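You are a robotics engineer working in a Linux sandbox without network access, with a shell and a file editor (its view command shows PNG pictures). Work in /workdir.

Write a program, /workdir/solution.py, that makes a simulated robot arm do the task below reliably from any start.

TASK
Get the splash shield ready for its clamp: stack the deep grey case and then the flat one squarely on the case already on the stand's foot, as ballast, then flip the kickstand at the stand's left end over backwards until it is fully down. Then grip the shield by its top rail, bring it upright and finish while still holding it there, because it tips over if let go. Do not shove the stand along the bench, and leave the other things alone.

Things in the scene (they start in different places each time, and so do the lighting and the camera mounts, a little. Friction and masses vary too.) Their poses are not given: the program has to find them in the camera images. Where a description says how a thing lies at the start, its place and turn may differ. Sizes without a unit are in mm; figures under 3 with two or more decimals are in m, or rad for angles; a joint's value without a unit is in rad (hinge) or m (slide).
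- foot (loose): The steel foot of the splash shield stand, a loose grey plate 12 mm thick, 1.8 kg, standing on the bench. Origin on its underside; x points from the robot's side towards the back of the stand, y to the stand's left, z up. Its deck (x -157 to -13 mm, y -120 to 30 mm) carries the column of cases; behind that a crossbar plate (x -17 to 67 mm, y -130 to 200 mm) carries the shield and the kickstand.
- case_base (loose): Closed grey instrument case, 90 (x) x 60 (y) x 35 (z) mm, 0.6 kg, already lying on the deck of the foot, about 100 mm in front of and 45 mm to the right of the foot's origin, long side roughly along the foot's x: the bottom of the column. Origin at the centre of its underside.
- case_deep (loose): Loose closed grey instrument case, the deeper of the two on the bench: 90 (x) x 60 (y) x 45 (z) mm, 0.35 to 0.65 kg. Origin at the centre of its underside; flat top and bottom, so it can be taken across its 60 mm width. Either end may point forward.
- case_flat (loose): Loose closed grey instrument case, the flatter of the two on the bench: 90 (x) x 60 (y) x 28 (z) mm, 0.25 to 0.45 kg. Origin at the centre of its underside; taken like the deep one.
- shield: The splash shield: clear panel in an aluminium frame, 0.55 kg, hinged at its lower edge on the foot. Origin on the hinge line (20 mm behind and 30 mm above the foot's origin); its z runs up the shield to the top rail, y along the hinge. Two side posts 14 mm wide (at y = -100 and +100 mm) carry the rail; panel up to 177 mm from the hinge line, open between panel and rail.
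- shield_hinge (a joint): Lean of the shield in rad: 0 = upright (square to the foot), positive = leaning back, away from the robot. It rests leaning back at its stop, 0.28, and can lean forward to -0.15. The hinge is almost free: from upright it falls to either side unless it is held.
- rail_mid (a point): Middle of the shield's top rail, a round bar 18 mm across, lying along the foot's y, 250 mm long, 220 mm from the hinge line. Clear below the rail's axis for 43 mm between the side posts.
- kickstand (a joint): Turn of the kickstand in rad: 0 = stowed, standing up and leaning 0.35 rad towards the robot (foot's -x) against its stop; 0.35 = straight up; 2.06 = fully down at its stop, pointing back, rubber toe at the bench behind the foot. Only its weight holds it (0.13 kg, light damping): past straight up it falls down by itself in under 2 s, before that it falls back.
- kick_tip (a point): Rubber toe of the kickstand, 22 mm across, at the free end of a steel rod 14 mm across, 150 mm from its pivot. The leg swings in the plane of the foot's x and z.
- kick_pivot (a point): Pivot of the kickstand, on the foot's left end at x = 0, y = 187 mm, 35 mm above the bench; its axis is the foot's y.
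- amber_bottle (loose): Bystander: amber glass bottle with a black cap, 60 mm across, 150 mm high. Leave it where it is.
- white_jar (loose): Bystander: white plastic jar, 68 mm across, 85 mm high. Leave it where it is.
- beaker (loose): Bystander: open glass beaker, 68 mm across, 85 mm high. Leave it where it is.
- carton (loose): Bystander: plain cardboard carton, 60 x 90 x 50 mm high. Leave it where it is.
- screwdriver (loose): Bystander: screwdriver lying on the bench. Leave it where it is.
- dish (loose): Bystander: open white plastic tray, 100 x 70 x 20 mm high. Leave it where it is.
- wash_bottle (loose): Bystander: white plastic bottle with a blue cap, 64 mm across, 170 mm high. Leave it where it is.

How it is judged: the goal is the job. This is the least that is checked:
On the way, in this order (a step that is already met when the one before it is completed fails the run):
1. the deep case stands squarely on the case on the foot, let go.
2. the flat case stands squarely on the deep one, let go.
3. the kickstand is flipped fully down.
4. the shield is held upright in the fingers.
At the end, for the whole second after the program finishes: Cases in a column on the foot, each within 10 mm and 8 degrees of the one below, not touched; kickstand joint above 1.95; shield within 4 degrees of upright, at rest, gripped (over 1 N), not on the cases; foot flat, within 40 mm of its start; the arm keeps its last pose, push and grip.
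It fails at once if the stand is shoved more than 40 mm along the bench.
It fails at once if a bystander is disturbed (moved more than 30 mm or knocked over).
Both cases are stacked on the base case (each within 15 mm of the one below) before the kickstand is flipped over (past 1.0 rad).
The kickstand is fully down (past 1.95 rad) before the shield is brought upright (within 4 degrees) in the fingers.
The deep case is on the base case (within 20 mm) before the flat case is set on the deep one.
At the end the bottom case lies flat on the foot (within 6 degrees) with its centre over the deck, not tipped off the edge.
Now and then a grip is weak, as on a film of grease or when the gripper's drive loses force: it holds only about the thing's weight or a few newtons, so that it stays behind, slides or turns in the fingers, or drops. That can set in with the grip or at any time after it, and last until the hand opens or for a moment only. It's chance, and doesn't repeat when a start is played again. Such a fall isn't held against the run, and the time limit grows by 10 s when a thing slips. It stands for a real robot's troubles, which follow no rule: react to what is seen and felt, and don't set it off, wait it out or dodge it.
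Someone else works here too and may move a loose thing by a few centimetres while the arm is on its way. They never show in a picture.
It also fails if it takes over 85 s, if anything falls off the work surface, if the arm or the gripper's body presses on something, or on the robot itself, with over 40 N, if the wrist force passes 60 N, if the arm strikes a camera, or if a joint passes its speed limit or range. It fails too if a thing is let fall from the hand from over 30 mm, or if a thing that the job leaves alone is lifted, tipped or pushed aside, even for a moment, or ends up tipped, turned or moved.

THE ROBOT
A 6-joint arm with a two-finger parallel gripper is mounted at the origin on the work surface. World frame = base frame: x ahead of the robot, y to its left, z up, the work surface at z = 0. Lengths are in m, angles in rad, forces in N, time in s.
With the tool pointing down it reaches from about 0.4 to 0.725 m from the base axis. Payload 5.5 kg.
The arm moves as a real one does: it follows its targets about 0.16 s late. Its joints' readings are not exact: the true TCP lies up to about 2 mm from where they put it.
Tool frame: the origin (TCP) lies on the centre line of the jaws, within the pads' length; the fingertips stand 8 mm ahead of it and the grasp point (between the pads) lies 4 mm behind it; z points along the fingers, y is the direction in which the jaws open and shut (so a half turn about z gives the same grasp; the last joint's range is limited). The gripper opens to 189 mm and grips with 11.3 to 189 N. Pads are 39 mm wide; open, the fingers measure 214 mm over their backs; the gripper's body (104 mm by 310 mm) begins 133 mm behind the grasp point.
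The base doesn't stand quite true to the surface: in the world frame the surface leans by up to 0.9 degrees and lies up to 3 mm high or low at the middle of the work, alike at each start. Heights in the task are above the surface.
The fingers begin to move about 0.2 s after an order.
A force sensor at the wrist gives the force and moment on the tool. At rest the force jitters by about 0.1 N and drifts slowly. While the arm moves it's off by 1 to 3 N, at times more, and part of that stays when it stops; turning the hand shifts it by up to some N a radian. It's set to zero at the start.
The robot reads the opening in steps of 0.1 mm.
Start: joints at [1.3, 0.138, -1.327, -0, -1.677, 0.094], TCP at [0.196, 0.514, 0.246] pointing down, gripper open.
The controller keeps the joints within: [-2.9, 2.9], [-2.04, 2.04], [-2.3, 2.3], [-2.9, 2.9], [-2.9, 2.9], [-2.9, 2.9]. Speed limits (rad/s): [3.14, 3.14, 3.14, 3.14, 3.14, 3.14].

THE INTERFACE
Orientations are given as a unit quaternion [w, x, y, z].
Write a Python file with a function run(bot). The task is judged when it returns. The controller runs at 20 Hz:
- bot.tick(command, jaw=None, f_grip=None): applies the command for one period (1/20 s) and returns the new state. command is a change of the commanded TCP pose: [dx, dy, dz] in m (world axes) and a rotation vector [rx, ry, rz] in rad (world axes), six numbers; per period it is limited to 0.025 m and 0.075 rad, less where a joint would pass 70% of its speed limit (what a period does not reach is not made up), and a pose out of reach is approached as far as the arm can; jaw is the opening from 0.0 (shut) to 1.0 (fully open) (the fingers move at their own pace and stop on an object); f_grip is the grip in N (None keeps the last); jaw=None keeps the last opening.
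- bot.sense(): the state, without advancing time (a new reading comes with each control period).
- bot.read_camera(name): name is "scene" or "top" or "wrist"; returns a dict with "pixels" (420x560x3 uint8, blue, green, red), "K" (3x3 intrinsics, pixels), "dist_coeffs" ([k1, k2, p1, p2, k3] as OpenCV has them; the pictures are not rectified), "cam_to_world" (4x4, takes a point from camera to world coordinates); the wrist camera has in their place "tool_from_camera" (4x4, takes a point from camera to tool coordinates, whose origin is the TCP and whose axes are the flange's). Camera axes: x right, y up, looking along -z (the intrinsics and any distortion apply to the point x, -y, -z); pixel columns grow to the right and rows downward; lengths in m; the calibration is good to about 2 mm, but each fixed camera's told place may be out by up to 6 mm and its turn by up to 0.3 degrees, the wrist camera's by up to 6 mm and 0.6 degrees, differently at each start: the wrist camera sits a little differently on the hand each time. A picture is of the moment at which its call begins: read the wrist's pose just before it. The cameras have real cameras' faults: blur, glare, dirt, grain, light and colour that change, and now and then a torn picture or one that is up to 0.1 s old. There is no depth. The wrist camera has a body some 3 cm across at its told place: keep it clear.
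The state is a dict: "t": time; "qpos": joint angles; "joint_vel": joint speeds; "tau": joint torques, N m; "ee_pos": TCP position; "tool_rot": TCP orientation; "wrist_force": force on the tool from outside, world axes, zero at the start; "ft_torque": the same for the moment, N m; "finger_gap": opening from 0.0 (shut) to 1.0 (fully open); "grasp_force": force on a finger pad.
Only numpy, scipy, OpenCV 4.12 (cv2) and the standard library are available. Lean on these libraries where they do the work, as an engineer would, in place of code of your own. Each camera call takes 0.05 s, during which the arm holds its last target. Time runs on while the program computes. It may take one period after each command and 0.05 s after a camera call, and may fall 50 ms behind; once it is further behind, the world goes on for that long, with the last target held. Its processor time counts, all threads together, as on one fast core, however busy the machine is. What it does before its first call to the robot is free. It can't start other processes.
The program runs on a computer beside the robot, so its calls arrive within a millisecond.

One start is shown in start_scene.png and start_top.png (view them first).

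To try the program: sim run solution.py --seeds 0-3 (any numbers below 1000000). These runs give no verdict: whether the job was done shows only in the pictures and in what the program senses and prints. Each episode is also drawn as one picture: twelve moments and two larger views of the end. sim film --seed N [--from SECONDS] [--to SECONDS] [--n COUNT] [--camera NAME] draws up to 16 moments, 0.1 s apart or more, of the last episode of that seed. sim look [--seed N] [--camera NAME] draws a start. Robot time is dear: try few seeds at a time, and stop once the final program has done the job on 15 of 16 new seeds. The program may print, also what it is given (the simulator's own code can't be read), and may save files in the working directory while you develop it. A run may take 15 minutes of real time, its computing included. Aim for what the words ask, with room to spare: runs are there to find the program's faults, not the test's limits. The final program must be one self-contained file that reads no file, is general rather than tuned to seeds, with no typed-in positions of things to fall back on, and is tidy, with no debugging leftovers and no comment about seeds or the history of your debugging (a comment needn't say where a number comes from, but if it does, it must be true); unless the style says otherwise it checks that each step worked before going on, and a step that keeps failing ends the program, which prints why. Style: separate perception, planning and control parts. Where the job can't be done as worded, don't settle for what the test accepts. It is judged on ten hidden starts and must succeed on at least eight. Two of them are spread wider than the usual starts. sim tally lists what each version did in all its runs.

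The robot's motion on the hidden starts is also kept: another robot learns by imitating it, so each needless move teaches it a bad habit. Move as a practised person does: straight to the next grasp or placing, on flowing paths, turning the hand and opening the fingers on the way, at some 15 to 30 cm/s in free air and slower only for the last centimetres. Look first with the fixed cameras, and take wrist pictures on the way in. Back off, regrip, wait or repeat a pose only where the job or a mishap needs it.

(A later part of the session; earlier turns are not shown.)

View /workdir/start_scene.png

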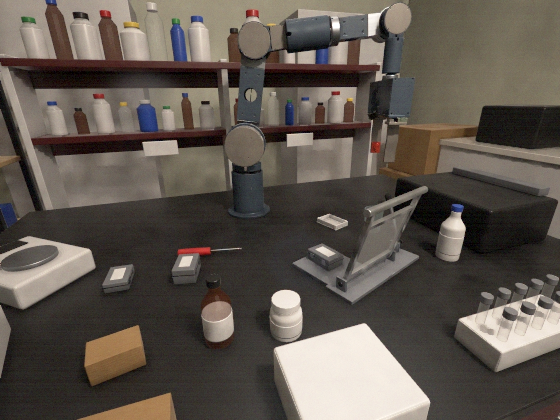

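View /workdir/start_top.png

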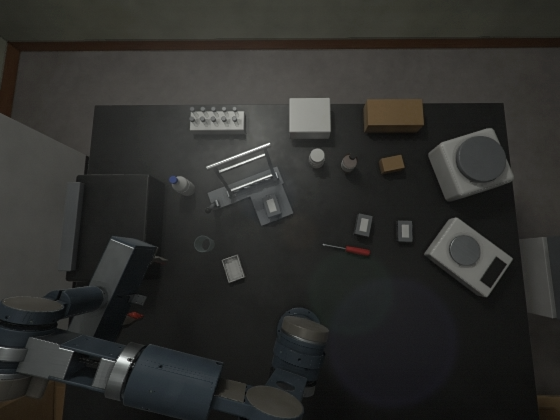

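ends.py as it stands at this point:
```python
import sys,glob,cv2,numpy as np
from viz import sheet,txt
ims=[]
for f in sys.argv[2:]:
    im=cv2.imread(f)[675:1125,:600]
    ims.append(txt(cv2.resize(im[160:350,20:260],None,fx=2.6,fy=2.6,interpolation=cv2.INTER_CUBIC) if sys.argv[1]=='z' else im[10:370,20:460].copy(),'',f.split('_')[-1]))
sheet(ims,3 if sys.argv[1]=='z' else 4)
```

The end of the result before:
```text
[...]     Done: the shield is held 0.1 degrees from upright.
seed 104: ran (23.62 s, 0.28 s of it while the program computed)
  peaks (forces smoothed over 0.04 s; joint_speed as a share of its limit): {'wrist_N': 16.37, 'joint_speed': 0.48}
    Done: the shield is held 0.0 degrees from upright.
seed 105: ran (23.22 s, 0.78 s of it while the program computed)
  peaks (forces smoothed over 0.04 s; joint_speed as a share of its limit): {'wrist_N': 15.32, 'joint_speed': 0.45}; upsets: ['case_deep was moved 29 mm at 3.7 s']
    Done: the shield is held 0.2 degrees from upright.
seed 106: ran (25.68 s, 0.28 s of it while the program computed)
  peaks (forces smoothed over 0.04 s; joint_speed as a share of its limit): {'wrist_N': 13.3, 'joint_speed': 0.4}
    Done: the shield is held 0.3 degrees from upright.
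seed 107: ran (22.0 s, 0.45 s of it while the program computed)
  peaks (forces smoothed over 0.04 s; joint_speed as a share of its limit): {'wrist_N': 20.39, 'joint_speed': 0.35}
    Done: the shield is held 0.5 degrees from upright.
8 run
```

```bash
cd /workdir; sim run solution.py --seeds 108-115 | grep -v -e printed -e drawn; python3 ends.py f $(ls pics/film_*_1[01][0-9].png | sort -t_ -k3); sim tally | tail -3; sim film --seed 102 --from 4.5 --to 9 --n 12 --camera wrist
```

View /workdir/m.png

```text
seed 108: ran (24.65 s, 0.4 s of it while the program computed)
  peaks (forces smoothed over 0.04 s; joint_speed as a share of its limit): {'wrist_N': 12.87, 'joint_speed': 0.34}; upsets: ['case_deep was moved 27 mm at 5.0 s']
    Done: the shield is held 0.2 degrees from upright.
seed 109: ran (28.1 s, 0.45 s of it while the program computed)
  peaks (forces smoothed over 0.04 s; joint_speed as a share of its limit): {'wrist_N': 14.25, 'joint_speed': 0.34}
    The flat case slipped out of the hand.
    Done: the shield is held 0.2 degrees from upright.
seed 110: ran (22.34 s, 0.29 s of it while the program computed)
  peaks (forces smoothed over 0.04 s; joint_speed as a share of its limit): {'wrist_N': 21.21, 'joint_speed': 0.37}
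    Done: the shield is held 0.5 degrees from upright.
seed 111: ran (22.49 s, 0.49 s of it while the program computed)
  peaks (forces smoothed over 0.04 s; joint_speed as a share of its limit): {'wrist_N': 14.17, 'joint_speed': 0.41}
    Done: the shield is held 0.4 degrees from upright.
seed 112: ran (25.1 s, 0.25 s of it while the program computed)
  peaks (forces smoothed over 0.04 s; joint_speed as a share of its limit): {'wrist_N': 11.64, 'joint_speed': 0.36}
    Done: the shield is held 0.5 degrees from upright.
seed 113: ran (20.57 s, 0.28 s of it while the program computed)
  peaks (forces smoothed over 0.04 s; joint_speed as a share of its limit): {'wrist_N': 18.13, 'joint_speed': 0.29}
    Done: the shield is held 0.2 degrees from upright.
seed 114: ran (24.57 s, 0.38 s of it while the program computed)
  peaks (forces smoothed over 0.04 s; joint_speed as a share of its limit): {'wrist_N': 15.79, 'joint_speed': 0.4}
    Done: the shield is held 0.4 degrees from upright.
seed 115: ran (24.29 s, 0.34 s of it while the program computed)
  peaks (forces smoothed over 0.04 s; joint_speed as a share of its limit): {'wrist_N': 18.29, 'joint_speed': 0.35}
    Done: the shield is held 0.8 degrees from upright.
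8 run
version 11, dev.py: 2 runs, on seeds 50-51; peak wrist force 28 N, highest fall 0 mm, largest shift of a thing to be left alone 2 mm
version 12, dev.py: 5 runs, on seeds 0,24,60-62; peak wrist force 24 N, highest fall 0 mm, largest shift of a thing to be left alone 3 mm
version 13, solution.py as it stands: 16 runs, on seeds 100-115; peak wrist force 23 N, highest fall 0 mm, largest shift of a thing to be left alone 3 mm
picture: /workdir/pics/part_0_102.png
```

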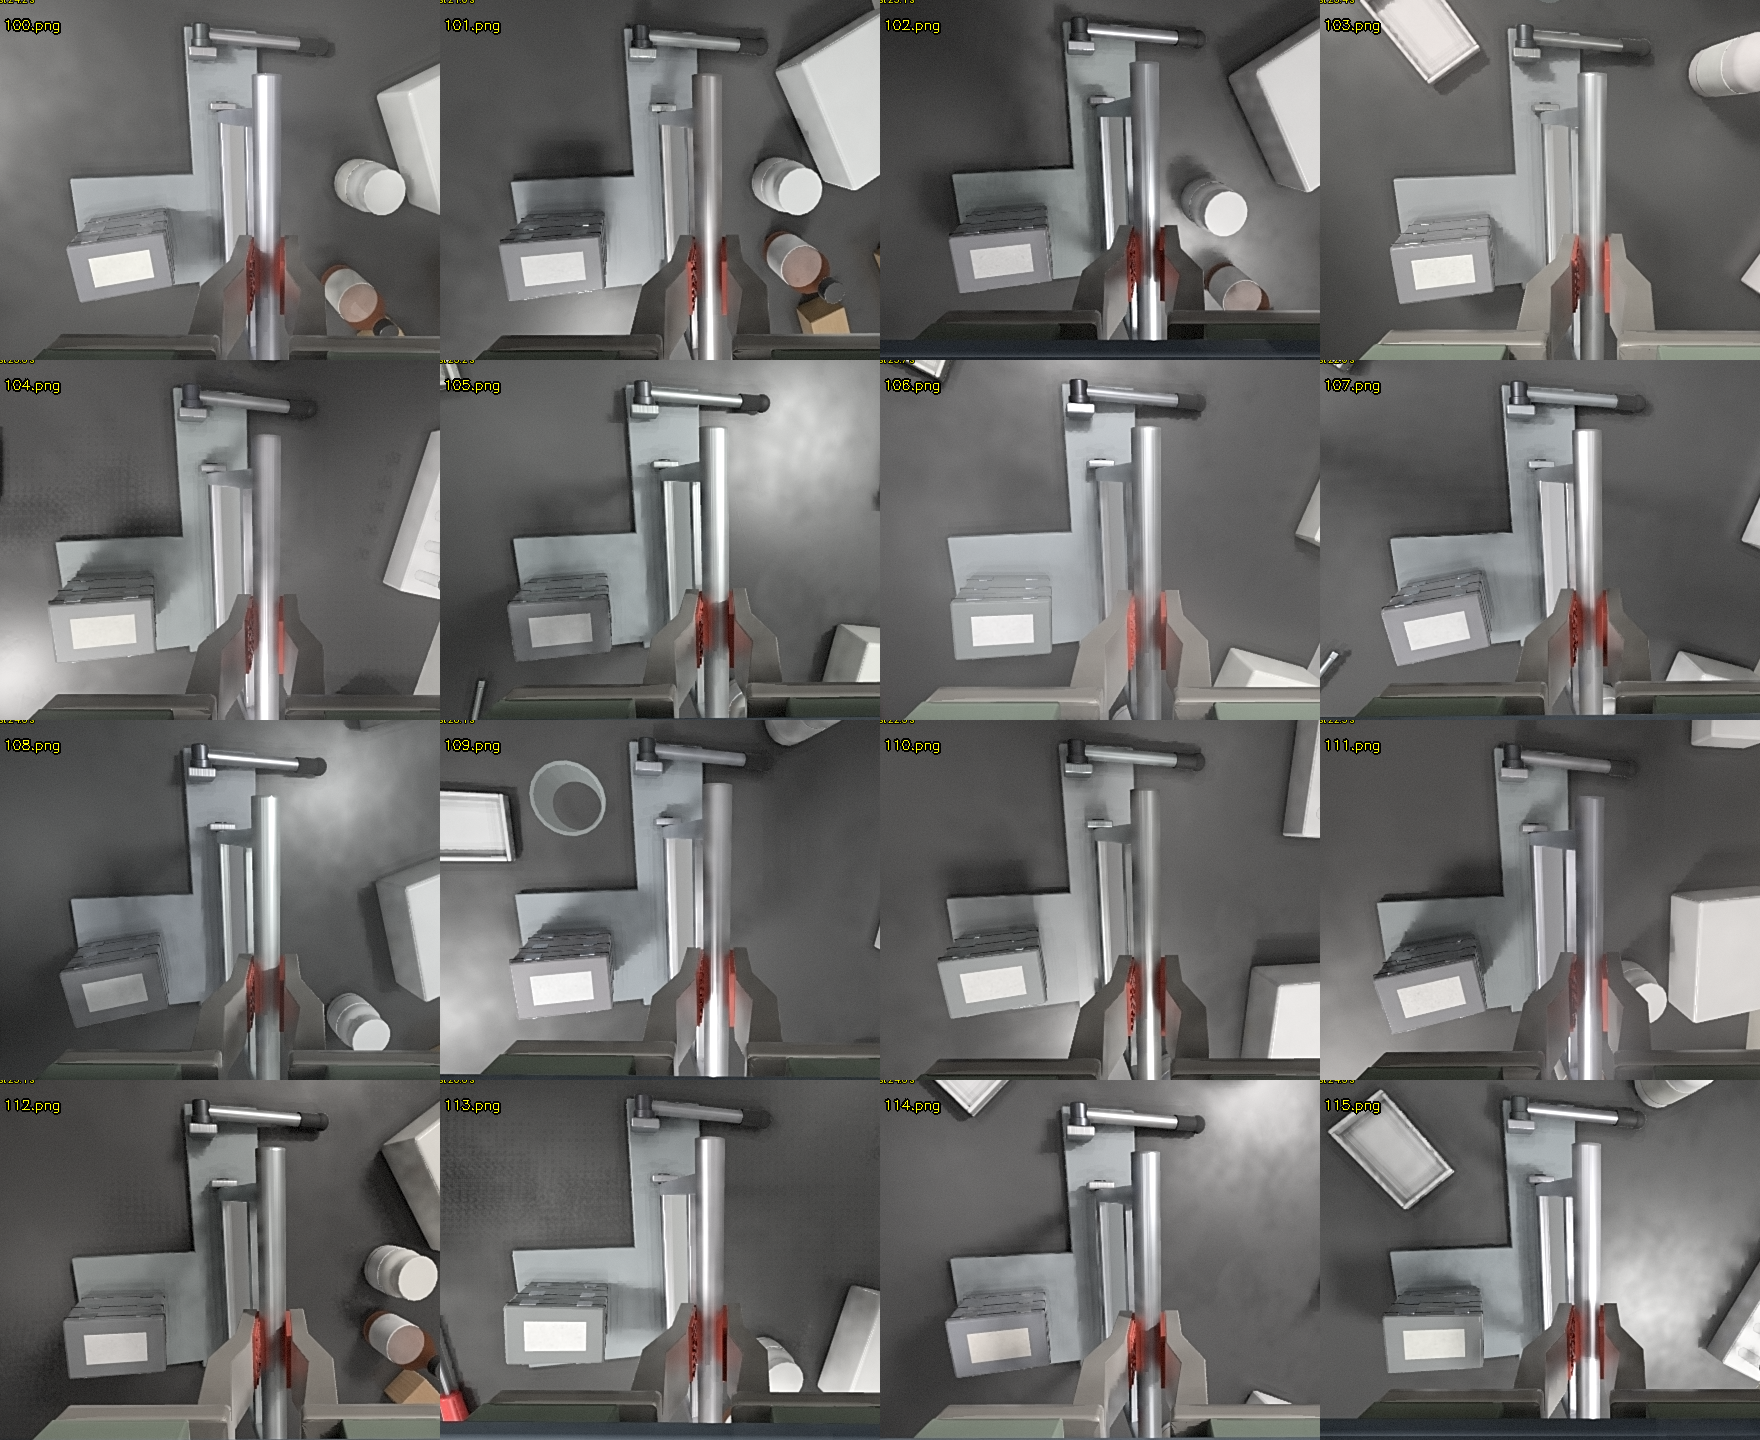

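```bash
cd /workdir; sim tally; cat > t12.py <<'E'
import pickle,numpy as np,solution as S
np.set_printoptions(precision=1,suppress=True,linewidth=200)
for sd in (1,0,24,60,61,62,41,40,42,43,44,45,46,47,20,21,22,23,25):
    R=pickle.load(open(f'd/r{sd}.pkl','rb')); st=[o[4] for o in R['obs'] if o[1]=='stand'][-1]
    sp=[p for p in R['pics'] if p[0]=='scene']; fr=sp[0][2]['cam_to_world']
    a=S.View(sp[0][2],fr).find(S.stand_model,st,.025,.02); b=S.View(sp[-1][2],fr).find(S.stand_model,a.place,.004,.02)
    T=[t[0] for t in R['ticks']]; k=[i for i,s in enumerate(T) if s['grasp_force']>5 and s['finger_gap']<.13][0]
    F=np.array([s['wrist_force'] for s in T]); d=(F[k-2:]-F[k-5])@S.frames(st)[:3,:3]
    print(sd,'foot shift before rail',(b.place-a.place)[[0,1,3]]*1000,'rail force min',d.min(0),'max',d.max(0),'end',d[-1])
E
python3 t12.py
```

View /workdir/pics/part_0_102.png

```text
versions 1-1: 1 runs
version 2, probe.py: 16 runs, on seeds 0-15; peak wrist force 0 N, highest fall 0 mm, largest shift of a thing to be left alone 0 mm
version 3, probe2.py: 1 runs, on seeds 0; peak wrist force 25 N, highest fall 0 mm, largest shift of a thing to be left alone 0 mm
version 4, dev.py: 1 runs, on seeds 1; peak wrist force 19 N, highest fall 0 mm, largest shift of a thing to be left alone 0 mm
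version 5, dev.py: 4 runs, on seeds 0,9,12,15; peak wrist force 20 N, highest fall 0 mm, largest shift of a thing to be left alone 2 mm
version 6, dev.py: 6 runs, on seeds 20-25; peak wrist force 25 N, highest fall 0 mm, largest shift of a thing to be left alone 2 mm
version 7, dev.py: 2 runs, on seeds 21,24; peak wrist force 16 N, highest fall 0 mm, largest shift of a thing to be left alone 2 mm
version 8, dev.py: 4 runs, on seeds 30-33; peak wrist force 66 N, highest fall 98 mm, largest shift of a thing to be left alone 2 mm
version 9, dev.py: 8 runs, on seeds 40-47; peak wrist force 23 N, highest fall 0 mm, largest shift of a thing to be left alone 2 mm
version 10, dev.py: 1 runs, on seeds 41; peak wrist force 17 N, highest fall 0 mm, largest shift of a thing to be left alone 0 mm
version 11, dev.py: 2 runs, on seeds 50-51; peak wrist force 28 N, highest fall 0 mm, largest shift of a thing to be left alone 2 mm
version 12, dev.py: 5 runs, on seeds 0,24,60-62; peak wrist force 24 N, highest fall 0 mm, largest shift of a thing to be left alone 3 mm
version 13, solution.py as it stands: 16 runs, on seeds 100-115; peak wrist force 23 N, highest fall 0 mm, largest shift of a thing to be left alone 3 mm
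1 foot shift before rail [-0.6  0.   0. ] rail force min [-1.7 -0.1 -4.9] max [11.1  5.4  9.2] end [0.  5.2 1.2]
0 foot shift before rail [ -0.5   0.  -11. ] rail force min [-6.3 -1.7 -9.7] max [4.  2.  6.7] end [ 0.7 -1.  -4.5]
24 foot shift before rail [0.  0.5 4.9] rail force min [-10.7  -0.2  -9.2] max [4.7 6.7 7.4] end [ 0.3  6.3 -0.5]
60 foot shift before rail [0.  0.5 0. ] rail force min [-10.1  -0.6  -8.8] max [4.6 6.9 7.3] end [1.  6.8 0.9]
61 foot shift before rail [0.  0.  5.5] rail force min [-9.  -0.3 -9. ] max [3.3 7.4 3.1] end [-0.9  7.4 -2.4]
62 foot shift before rail [0.  0.  5.4] rail force min [-6.8 -1.3 -6.4] max [4.  1.5 7.5] end [ 0.3 -1.3  2. ]
41 foot shift before rail [ 0.5 -0.5 10.8] rail force min [-8.  -2.5 -8.6] max [4.1 0.6 8.6] end [ 0.2 -0.4 -0.9]
40 foot shift before rail [ 0.  -0.6 -5.7] rail force min [-3.4 -1.1 -8.9] max [10.3  3.3  4.2] end [-0.5 -0.  -4.5]
42 foot shift before rail [ 1.5 -2.6 -5.2] rail force min [-0.  -0.5 -7.7] max [5.9 3.2 7.1] end [1.4 3.2 4. ]
43 foot shift before rail [ 0.  -1.1  0. ] rail force min [-1.  -0.1 -5.9] max [4.  6.4 7.4] end [0.7 6.4 3. ]
44 foot shift before rail [0. 0. 0.] rail force min [-1.7 -2.  -8.9] max [5.4 1.9 7.9] end [-0.2  1.9 -2.7]
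45 foot shift before rail [0. 0. 0.] rail force min [-1.8 -0.  -5.4] max [3.9 5.6 6.1] end [-0.1  5.   1. ]
46 foot shift before rail [  1.5  -1.  -10.5] rail force min [-2.2  0.3 -3.9] max [4.6 7.4 7. ] end [0.3 7.  3.4]
47 foot shift before rail [ 0.6 -1.1  5.7] rail force min [-2.2  0.1 -8.1] max [4.6 7.9 7.4] end [0.1 7.2 0.8]
20 foot shift before rail [-0.6  0.6  5.9] rail force min [ -2.6  -0.1 -11.4] max [4.7 5.9 8.4] end [ 0.   5.7 -7.1]
21 foot shift before rail [ 0.6 -1.1  0. ] rail force min [-1.8  0.2 -8.1] max [4.3 8.  6.9] end [0.2 6.9 0.6]
22 foot shift before rail [-0.5 -1.   0. ] rail force min [-1.9 -0.5 -5.7] max [4.2 5.8 5.8] end [0.2 3.7 0.9]
23 foot shift before rail [ 0.5  1.  10.5] rail force min [-1.9 -1.6 -3.7] max [4.7 1.3 6.8] end [ 0.1  0.7 -0.1]
25 foot shift before rail [-0.5  0.5  5.1] rail force min [-1.9  0.2 -6.1] max [4.6 6.2 8.6] end [-0.1  0.2 -1.3]
```

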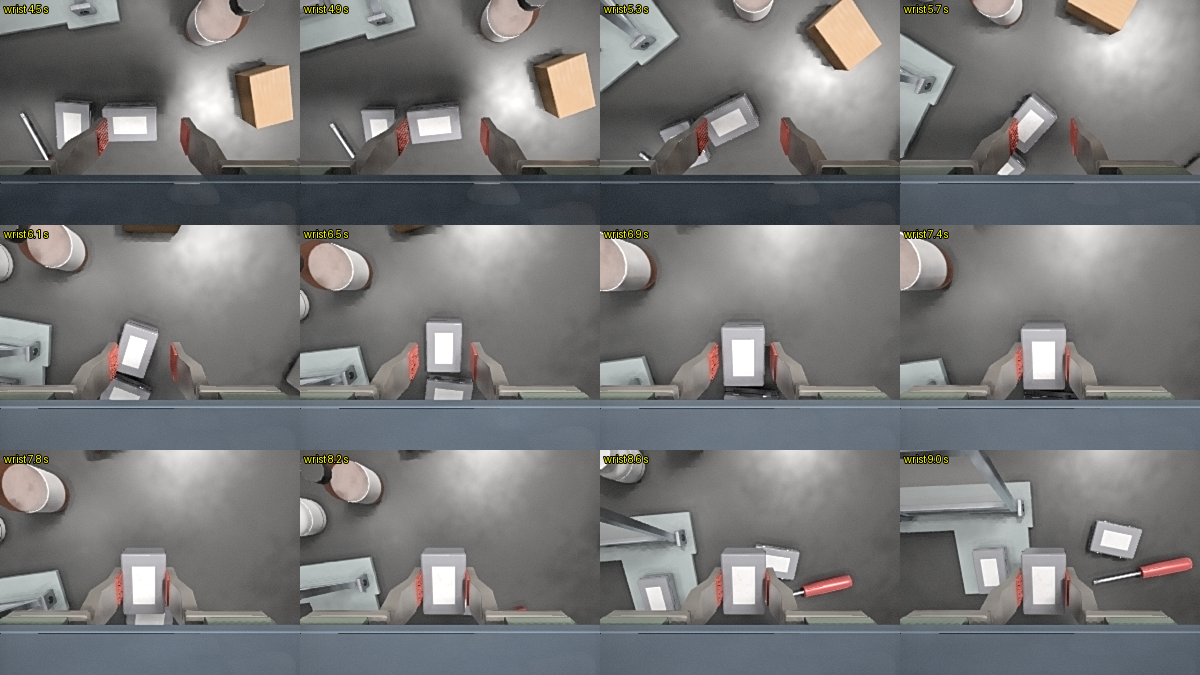

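```bash
cd /workdir && sim tally | tail -40; ls -la d | head -80; cat t8.py; cat devtail.py 2>/dev/null | head -80
```

```text
versions 1-1: 1 runs
version 2, probe.py: 16 runs, on seeds 0-15; peak wrist force 0 N, highest fall 0 mm, largest shift of a thing to be left alone 0 mm
version 3, probe2.py: 1 runs, on seeds 0; peak wrist force 25 N, highest fall 0 mm, largest shift of a thing to be left alone 0 mm
version 4, dev.py: 1 runs, on seeds 1; peak wrist force 19 N, highest fall 0 mm, largest shift of a thing to be left alone 0 mm
version 5, dev.py: 4 runs, on seeds 0,9,12,15; peak wrist force 20 N, highest fall 0 mm, largest shift of a thing to be left alone 2 mm
version 6, dev.py: 6 runs, on seeds 20-25; peak wrist force 25 N, highest fall 0 mm, largest shift of a thing to be left alone 2 mm
version 7, dev.py: 2 runs, on seeds 21,24; peak wrist force 16 N, highest fall 0 mm, largest shift of a thing to be left alone 2 mm
version 8, dev.py: 4 runs, on seeds 30-33; peak wrist force 66 N, highest fall 98 mm, largest shift of a thing to be left alone 2 mm
version 9, dev.py: 8 runs, on seeds 40-47; peak wrist force 23 N, highest fall 0 mm, largest shift of a thing to be left alone 2 mm
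version 10, dev.py: 1 runs, on seeds 41; peak wrist force 17 N, highest fall 0 mm, largest shift of a thing to be left alone 0 mm
version 11, dev.py: 2 runs, on seeds 50-51; peak wrist force 28 N, highest fall 0 mm, largest shift of a thing to be left alone 2 mm
version 12, dev.py: 5 runs, on seeds 0,24,60-62; peak wrist force 24 N, highest fall 0 mm, largest shift of a thing to be left alone 3 mm
version 13, solution.py as it stands: 16 runs, on seeds 100-115; peak wrist force 23 N, highest fall 0 mm, largest shift of a thing to be left alone 3 mm
total 1416832
drwxr-xr-x 2 agent agent     4096 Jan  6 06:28 .
drwxr-xr-x 4 agent agent     4096 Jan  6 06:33 ..
-rw-r--r-- 1 agent agent 19528926 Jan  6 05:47 p2.pkl
-rw-r--r-- 1 agent agent 52539840 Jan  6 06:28 r0.pkl
-rw-r--r-- 1 agent agent     8940 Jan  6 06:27 r0.txt
-rw-r--r-- 1 agent agent 51102144 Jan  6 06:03 r1.pkl
-rw-r--r-- 1 agent agent     6283 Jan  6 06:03 r1.txt
-rw-r--r-- 1 agent agent 52486344 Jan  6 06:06 r12.pkl
-rw-r--r-- 1 agent agent     7044 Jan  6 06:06 r12.txt
-rw-r--r-- 1 agent agent 51090167 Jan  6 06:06 r15.pkl
-rw-r--r-- 1 agent agent     8504 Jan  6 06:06 r15.txt
-rw-r--r-- 1 agent agent 53920109 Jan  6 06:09 r20.pkl
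-rw-r--r-- 1 agent agent     8920 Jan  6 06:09 r20.txt
-rw-r--r-- 1 agent agent 44000626 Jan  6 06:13 r21.pkl
-rw-r--r-- 1 agent agent     7266 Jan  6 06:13 r21.txt
-rw-r--r-- 1 agent agent 53940997 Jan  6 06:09 r22.pkl
-rw-r--r-- 1 agent agent     8123 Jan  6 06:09 r22.txt
-rw-r--r-- 1 agent agent 51079717 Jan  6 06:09 r23.pkl
-rw-r--r-- 1 agent agent     8257 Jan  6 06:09 r23.txt
-rw-r--r-- 1 agent agent 53952664 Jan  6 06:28 r24.pkl
-rw-r--r-- 1 agent agent     8400 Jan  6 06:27 r24.txt
-rw-r--r-- 1 agent agent 42583596 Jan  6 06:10 r25.pkl
-rw-r--r-- 1 agent agent     6284 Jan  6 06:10 r25.txt
-rw-r--r-- 1 agent agent 56088182 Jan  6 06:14 r30.pkl
-rw-r--r-- 1 agent agent     9875 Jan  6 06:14 r30.txt
-rw-r--r-- 1 agent agent 32603040 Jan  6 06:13 r31.pkl
-rw-r--r-- 1 agent agent     4473 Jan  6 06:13 r31.txt
-rw-r--r-- 1 agent agent 56792317 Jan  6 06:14 r32.pkl
-rw-r--r-- 1 agent agent     8894 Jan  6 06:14 r32.txt
-rw-r--r-- 1 agent agent 56060683 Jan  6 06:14 r33.pkl
-rw-r--r-- 1 agent agent     8735 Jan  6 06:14 r33.txt
-rw-r--r-- 1 agent agent 55356674 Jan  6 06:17 r40.pkl
-rw-r--r-- 1 agent agent     8940 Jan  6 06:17 r40.txt
-rw-r--r-- 1 agent agent 47538707 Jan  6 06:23 r41.pkl
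-rw-r--r-- 1 agent agent     7427 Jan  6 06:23 r41.txt
-rw-r--r-- 1 agent agent 46836234 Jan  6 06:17 r42.pkl
-rw-r--r-- 1 agent agent     7403 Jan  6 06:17 r42.txt
-rw-r--r-- 1 agent agent 54648003 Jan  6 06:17 r43.pkl
-rw-r--r-- 1 agent agent     8910 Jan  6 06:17 r43.txt
-rw-r--r-- 1 agent agent 54632647 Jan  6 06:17 r44.pkl
-rw-r--r-- 1 agent agent     8904 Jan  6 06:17 r44.txt
-rw-r--r-- 1 agent agent 50378481 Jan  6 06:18 r45.pkl
-rw-r--r-- 1 agent agent     7968 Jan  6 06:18 r45.txt
-rw-r--r-- 1 agent agent 44710151 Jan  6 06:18 r46.pkl
-rw-r--r-- 1 agent agent     6693 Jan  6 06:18 r46.txt
-rw-r--r-- 1 agent agent 49668092 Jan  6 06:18 r47.pkl
-rw-r--r-- 1 agent agent     7582 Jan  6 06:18 r47.txt
-rw-r--r-- 1 agent agent 57502491 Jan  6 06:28 r60.pkl
-rw-r--r-- 1 agent agent     9493 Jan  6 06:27 r60.txt
-rw-r--r-- 1 agent agent 50411979 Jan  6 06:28 r61.pkl
-rw-r--r-- 1 agent agent     8328 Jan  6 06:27 r61.txt
-rw-r--r-- 1 agent agent 51831970 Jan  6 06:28 r62.pkl
-rw-r--r-- 1 agent agent     9245 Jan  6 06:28 r62.txt
-rw-r--r-- 1 agent agent 57476447 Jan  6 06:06 r9.pkl
-rw-r--r-- 1 agent agent     9084 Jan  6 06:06 r9.txt
-rw-r--r-- 1 agent agent  6354784 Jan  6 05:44 s0.pkl
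-rw-r--r-- 1 agent agent  6354784 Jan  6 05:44 s1.pkl
-rw-r--r-- 1 agent agent  6354784 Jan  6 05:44 s10.pkl
-rw-r--r-- 1 agent agent  6354784 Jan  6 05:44 s11.pkl
-rw-r--r-- 1 agent agent  6354784 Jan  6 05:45 s12.pkl
-rw-r--r-- 1 agent agent  6354784 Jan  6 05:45 s13.pkl
-rw-r--r-- 1 agent agent  6354784 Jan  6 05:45 s14.pkl
-rw-r--r-- 1 agent agent  6354784 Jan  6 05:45 s15.pkl
-rw-r--r-- 1 agent agent  6354784 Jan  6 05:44 s2.pkl
-rw-r--r-- 1 agent agent  6354784 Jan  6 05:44 s3.pkl
-rw-r--r-- 1 agent agent  6354784 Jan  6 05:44 s4.pkl
-rw-r--r-- 1 agent agent  6354784 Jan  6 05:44 s5.pkl
-rw-r--r-- 1 agent agent  6354784 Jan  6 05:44 s6.pkl
-rw-r--r-- 1 agent agent  6354784 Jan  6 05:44 s7.pkl
-rw-r--r-- 1 agent agent  6354784 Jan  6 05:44 s8.pkl
-rw-r--r-- 1 agent agent  6354784 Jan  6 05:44 s9.pkl
import pickle,re,time,numpy as np,solution as S
np.set_printoptions(precision=1,suppress=True,linewidth=200)
def load(sd):
    R=pickle.load(open(f'd/r{sd}.pkl','rb'))
    class B:
        def __init__(s): s.k={'top':0,'scene':0}
        def read_camera(s,n): s.k[n]+=1; return [p[2] for p in R['pics'] if p[0]==n][s.k[n]-1]
    return R,S.survey(S.steady_shot(B(),'top'),S.steady_shot(B(),'scene'))
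if __name__=='__main__':
  for sd,t,nm in ((31,9.76,'deep'),(33,9.61,'deep'),(22,6.89,'deep'),(0,4.38,'deep'),(0,12.18,'flat'),(0,12.32,'flat'),(24,4.64,'deep'),(24,17.04,'flat'),(24,17.2,'flat')):
    R,sc=load(sd); n,s,c=min([p for p in R['pics'][1:] if p[0]=='wrist'],key=lambda p:abs(p[1]['t']-t))
    v=S.wrist_view(c,s,R['mount']); t0=time.process_time()
    sp=[p for p in R['pics'] if p[0]=='scene'][0][2];r=S.find_fallen(v,S.View(sp,sc.side_frame),sc,getattr(sc,nm),sc.base,s['ee_pos'][:2])
    print(sd,r and (r[0]*1000,len(r[1](0)),v.find(r[1],r[0],0,0).score),getattr(sc,nm).place*1000,time.process_time()-t0)
  # kickstand evidence while stowed
  for sd in (0,9,12,15,20,21,22,23,24,25,30,32,33):
    R,sc=load(sd); st=[o[4] for o in R['obs'] if o[1]=='stand'][-1]; fr=sc.side_frame.copy(); fr[:2,3]+=(st-sc.stand.place)[:2]
    sp=[p for p in R['pics'] if p[0]=='scene']
    print(sd,'side stowed',np.array(S.kickstand_evidence([S.View(sp[0][2],fr)],st))*100,'down',np.array(S.kickstand_evidence([S.View(sp[-1][2],fr)],st))*100,end=' ')
    tk=[float(l.split()[0]) for l in R['ev'] if 'PUSH' in l][0]
    n,s,c=[p for p in R['pics'] if p[0]=='wrist' and p[1]['t']<tk][-1]
    print('wrist stowed',np.array(S.kickstand_evidence([S.wrist_view(c,s,R['mount'])],st))*100)

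import pickle, time as _time
_run = run
REC = {'ticks': [], 'pics': [], 'obs': [], 'ev': []}
np.set_printoptions(precision=1, suppress=True, linewidth=200)
class _Bot:
    def __init__(s, b): s.b = b; s.st = None
    def sense(s): s.st = s.b.sense(); return s.st
    def tick(s, c, jaw=None, f=None):
        jaw, f = _inject(s, jaw, f)
        s.st = s.b.tick(c, jaw, f); REC['ticks'].append((s.st, np.array(c), jaw)); return s.st
    def read_camera(s, n):
        c = s.b.read_camera(n); REC['pics'].append((n, s.st, c)); return c
def _inject(s, jaw, f): return jaw, f
def _now(): return REC['ticks'][-1][0]['t'] if REC['ticks'] else 0
def _wrap(owner, name, show):
    get = owner.__getitem__ if isinstance(owner, dict) else lambda n: getattr(owner, n)
    f = get(name)
    def g(*a, **k):
        r = f(*a, **k); show(a, r); return r
    owner.__setitem__(name, g) if isinstance(owner, dict) else setattr(owner, name, g)
def _log(*a): REC['ev'].append('%.2f ' % _now() + ' '.join(str(x) for x in a))
_finds = []
_wrap(View, 'find', lambda a, r: _finds.append(r))
_obs = Thing.observe
def _observe(self, view, *a):
    _finds.clear(); p = self.place.copy(); _obs(self, view, *a)
    if _finds:
        _log('  obs', self.name, 'sh %.2f' % view.share_seen(self.model, p), *['%s %.2f' % ((m.place - p)[[0, 1, 3]] * 1000, m.score) for m in _finds], self.in_sight, self.place * 1000)
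        REC['obs'].append((len(REC['pics']) - 1, self.name, self.height, p, self.place.copy(), list(_finds)))
Thing.observe = _observe
_wrap(HeldCase, 'observe_in_hand', lambda a, r: _log('   hand', a[0].place * 1000, a[0].shifted, *['%s %.2f' % (m.place * 1000, m.score) for m in _finds[-2:]]))
_wrap(globals(), 'kickstand_evidence', lambda a, r: _log('  kick', *['%.2f' % m.score for m in _finds[-4:]]))
_wrap(globals(), 'find_fallen', lambda a, r: _log('FALLEN', r and r[0] * 1000, r and r[1](0).shape, *['%.2f' % m.score for m in _finds[-40:]]))
_wrap(globals(), 'choose_grasp', lambda a, r: _log('OFFSET' if r.turn or r.along else 'grasp', r, '%.1f' % (r.room(a[1], obstacles(a[0], a[1])) * 1000)))
_wrap(globals(), 'pair_cases', lambda a, r: _log('pair', *['%s %.2f' % (m.place * 1000, m.score) for m in r]))
_wrap(globals(), 'calibrate_wrist_camera', lambda a, r: REC.update(mount=r))
_last = []
_wrap(globals(), 'transfer_strokes', lambda a, r: _last.append((round(a[2] - max(a[0][2], a[1][2]), 2), a[3], a[4])))
_wrap(globals(), 'plan_transfer', lambda a, r: (_log('plan', a[1] * 1000, _last[-1], len(_last)), _last.clear()))
for _n in ('pick', 'place', 'let_go', 'push_kickstand', 'reach_rail', 'raise_shield'):
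    _wrap(Job, _n, lambda a, r, n=_n: _log(n.upper(), r, 'gap %.1f f %.1f' % (a[0].arm.opening * 1000, a[0].arm.state['grasp_force']), 'lag', (a[0].arm.state['ee_pos'] - a[0].arm.command[:3]) * 1000,
        ''))
_wrap(globals(), 'stands_on', lambda a, r: _log('STANDS', r, (a[0].place - a[1].place) * 1000))
_wrap(Arm, 'descend', lambda a, r: _log('feel', r, a[0].state['ee_pos'] * 1000, np.array([t[0]['wrist_force'][2] for t in REC['ticks'][-10:]])))
def run(bot):
    try:
        _run(_Bot(bot))
    finally:
        key = int(abs([p for p in REC['pics'] if p[0] == 'top'][0][2]['cam_to_world'][0, 3]) * 1e6)
        print('KEY', key)
        pics = REC.pop('pics')
        for i in range(0, len(pics), 50): pickle.dump(pics[i:i + 50], open(f'd/run_{key}.p{i // 50}', 'wb'))
        pickle.dump({k: ([(o[:5] + ([tuple(m) for m in o[5]],)) for o in v] if k == 'obs' else v) for k, v in REC.items()}, open(f'd/run_{key}.pkl', 'wb'))
        open(f'd/run_{key}.txt', 'w').write('\n'.join(REC['ev']) + '\n')
```

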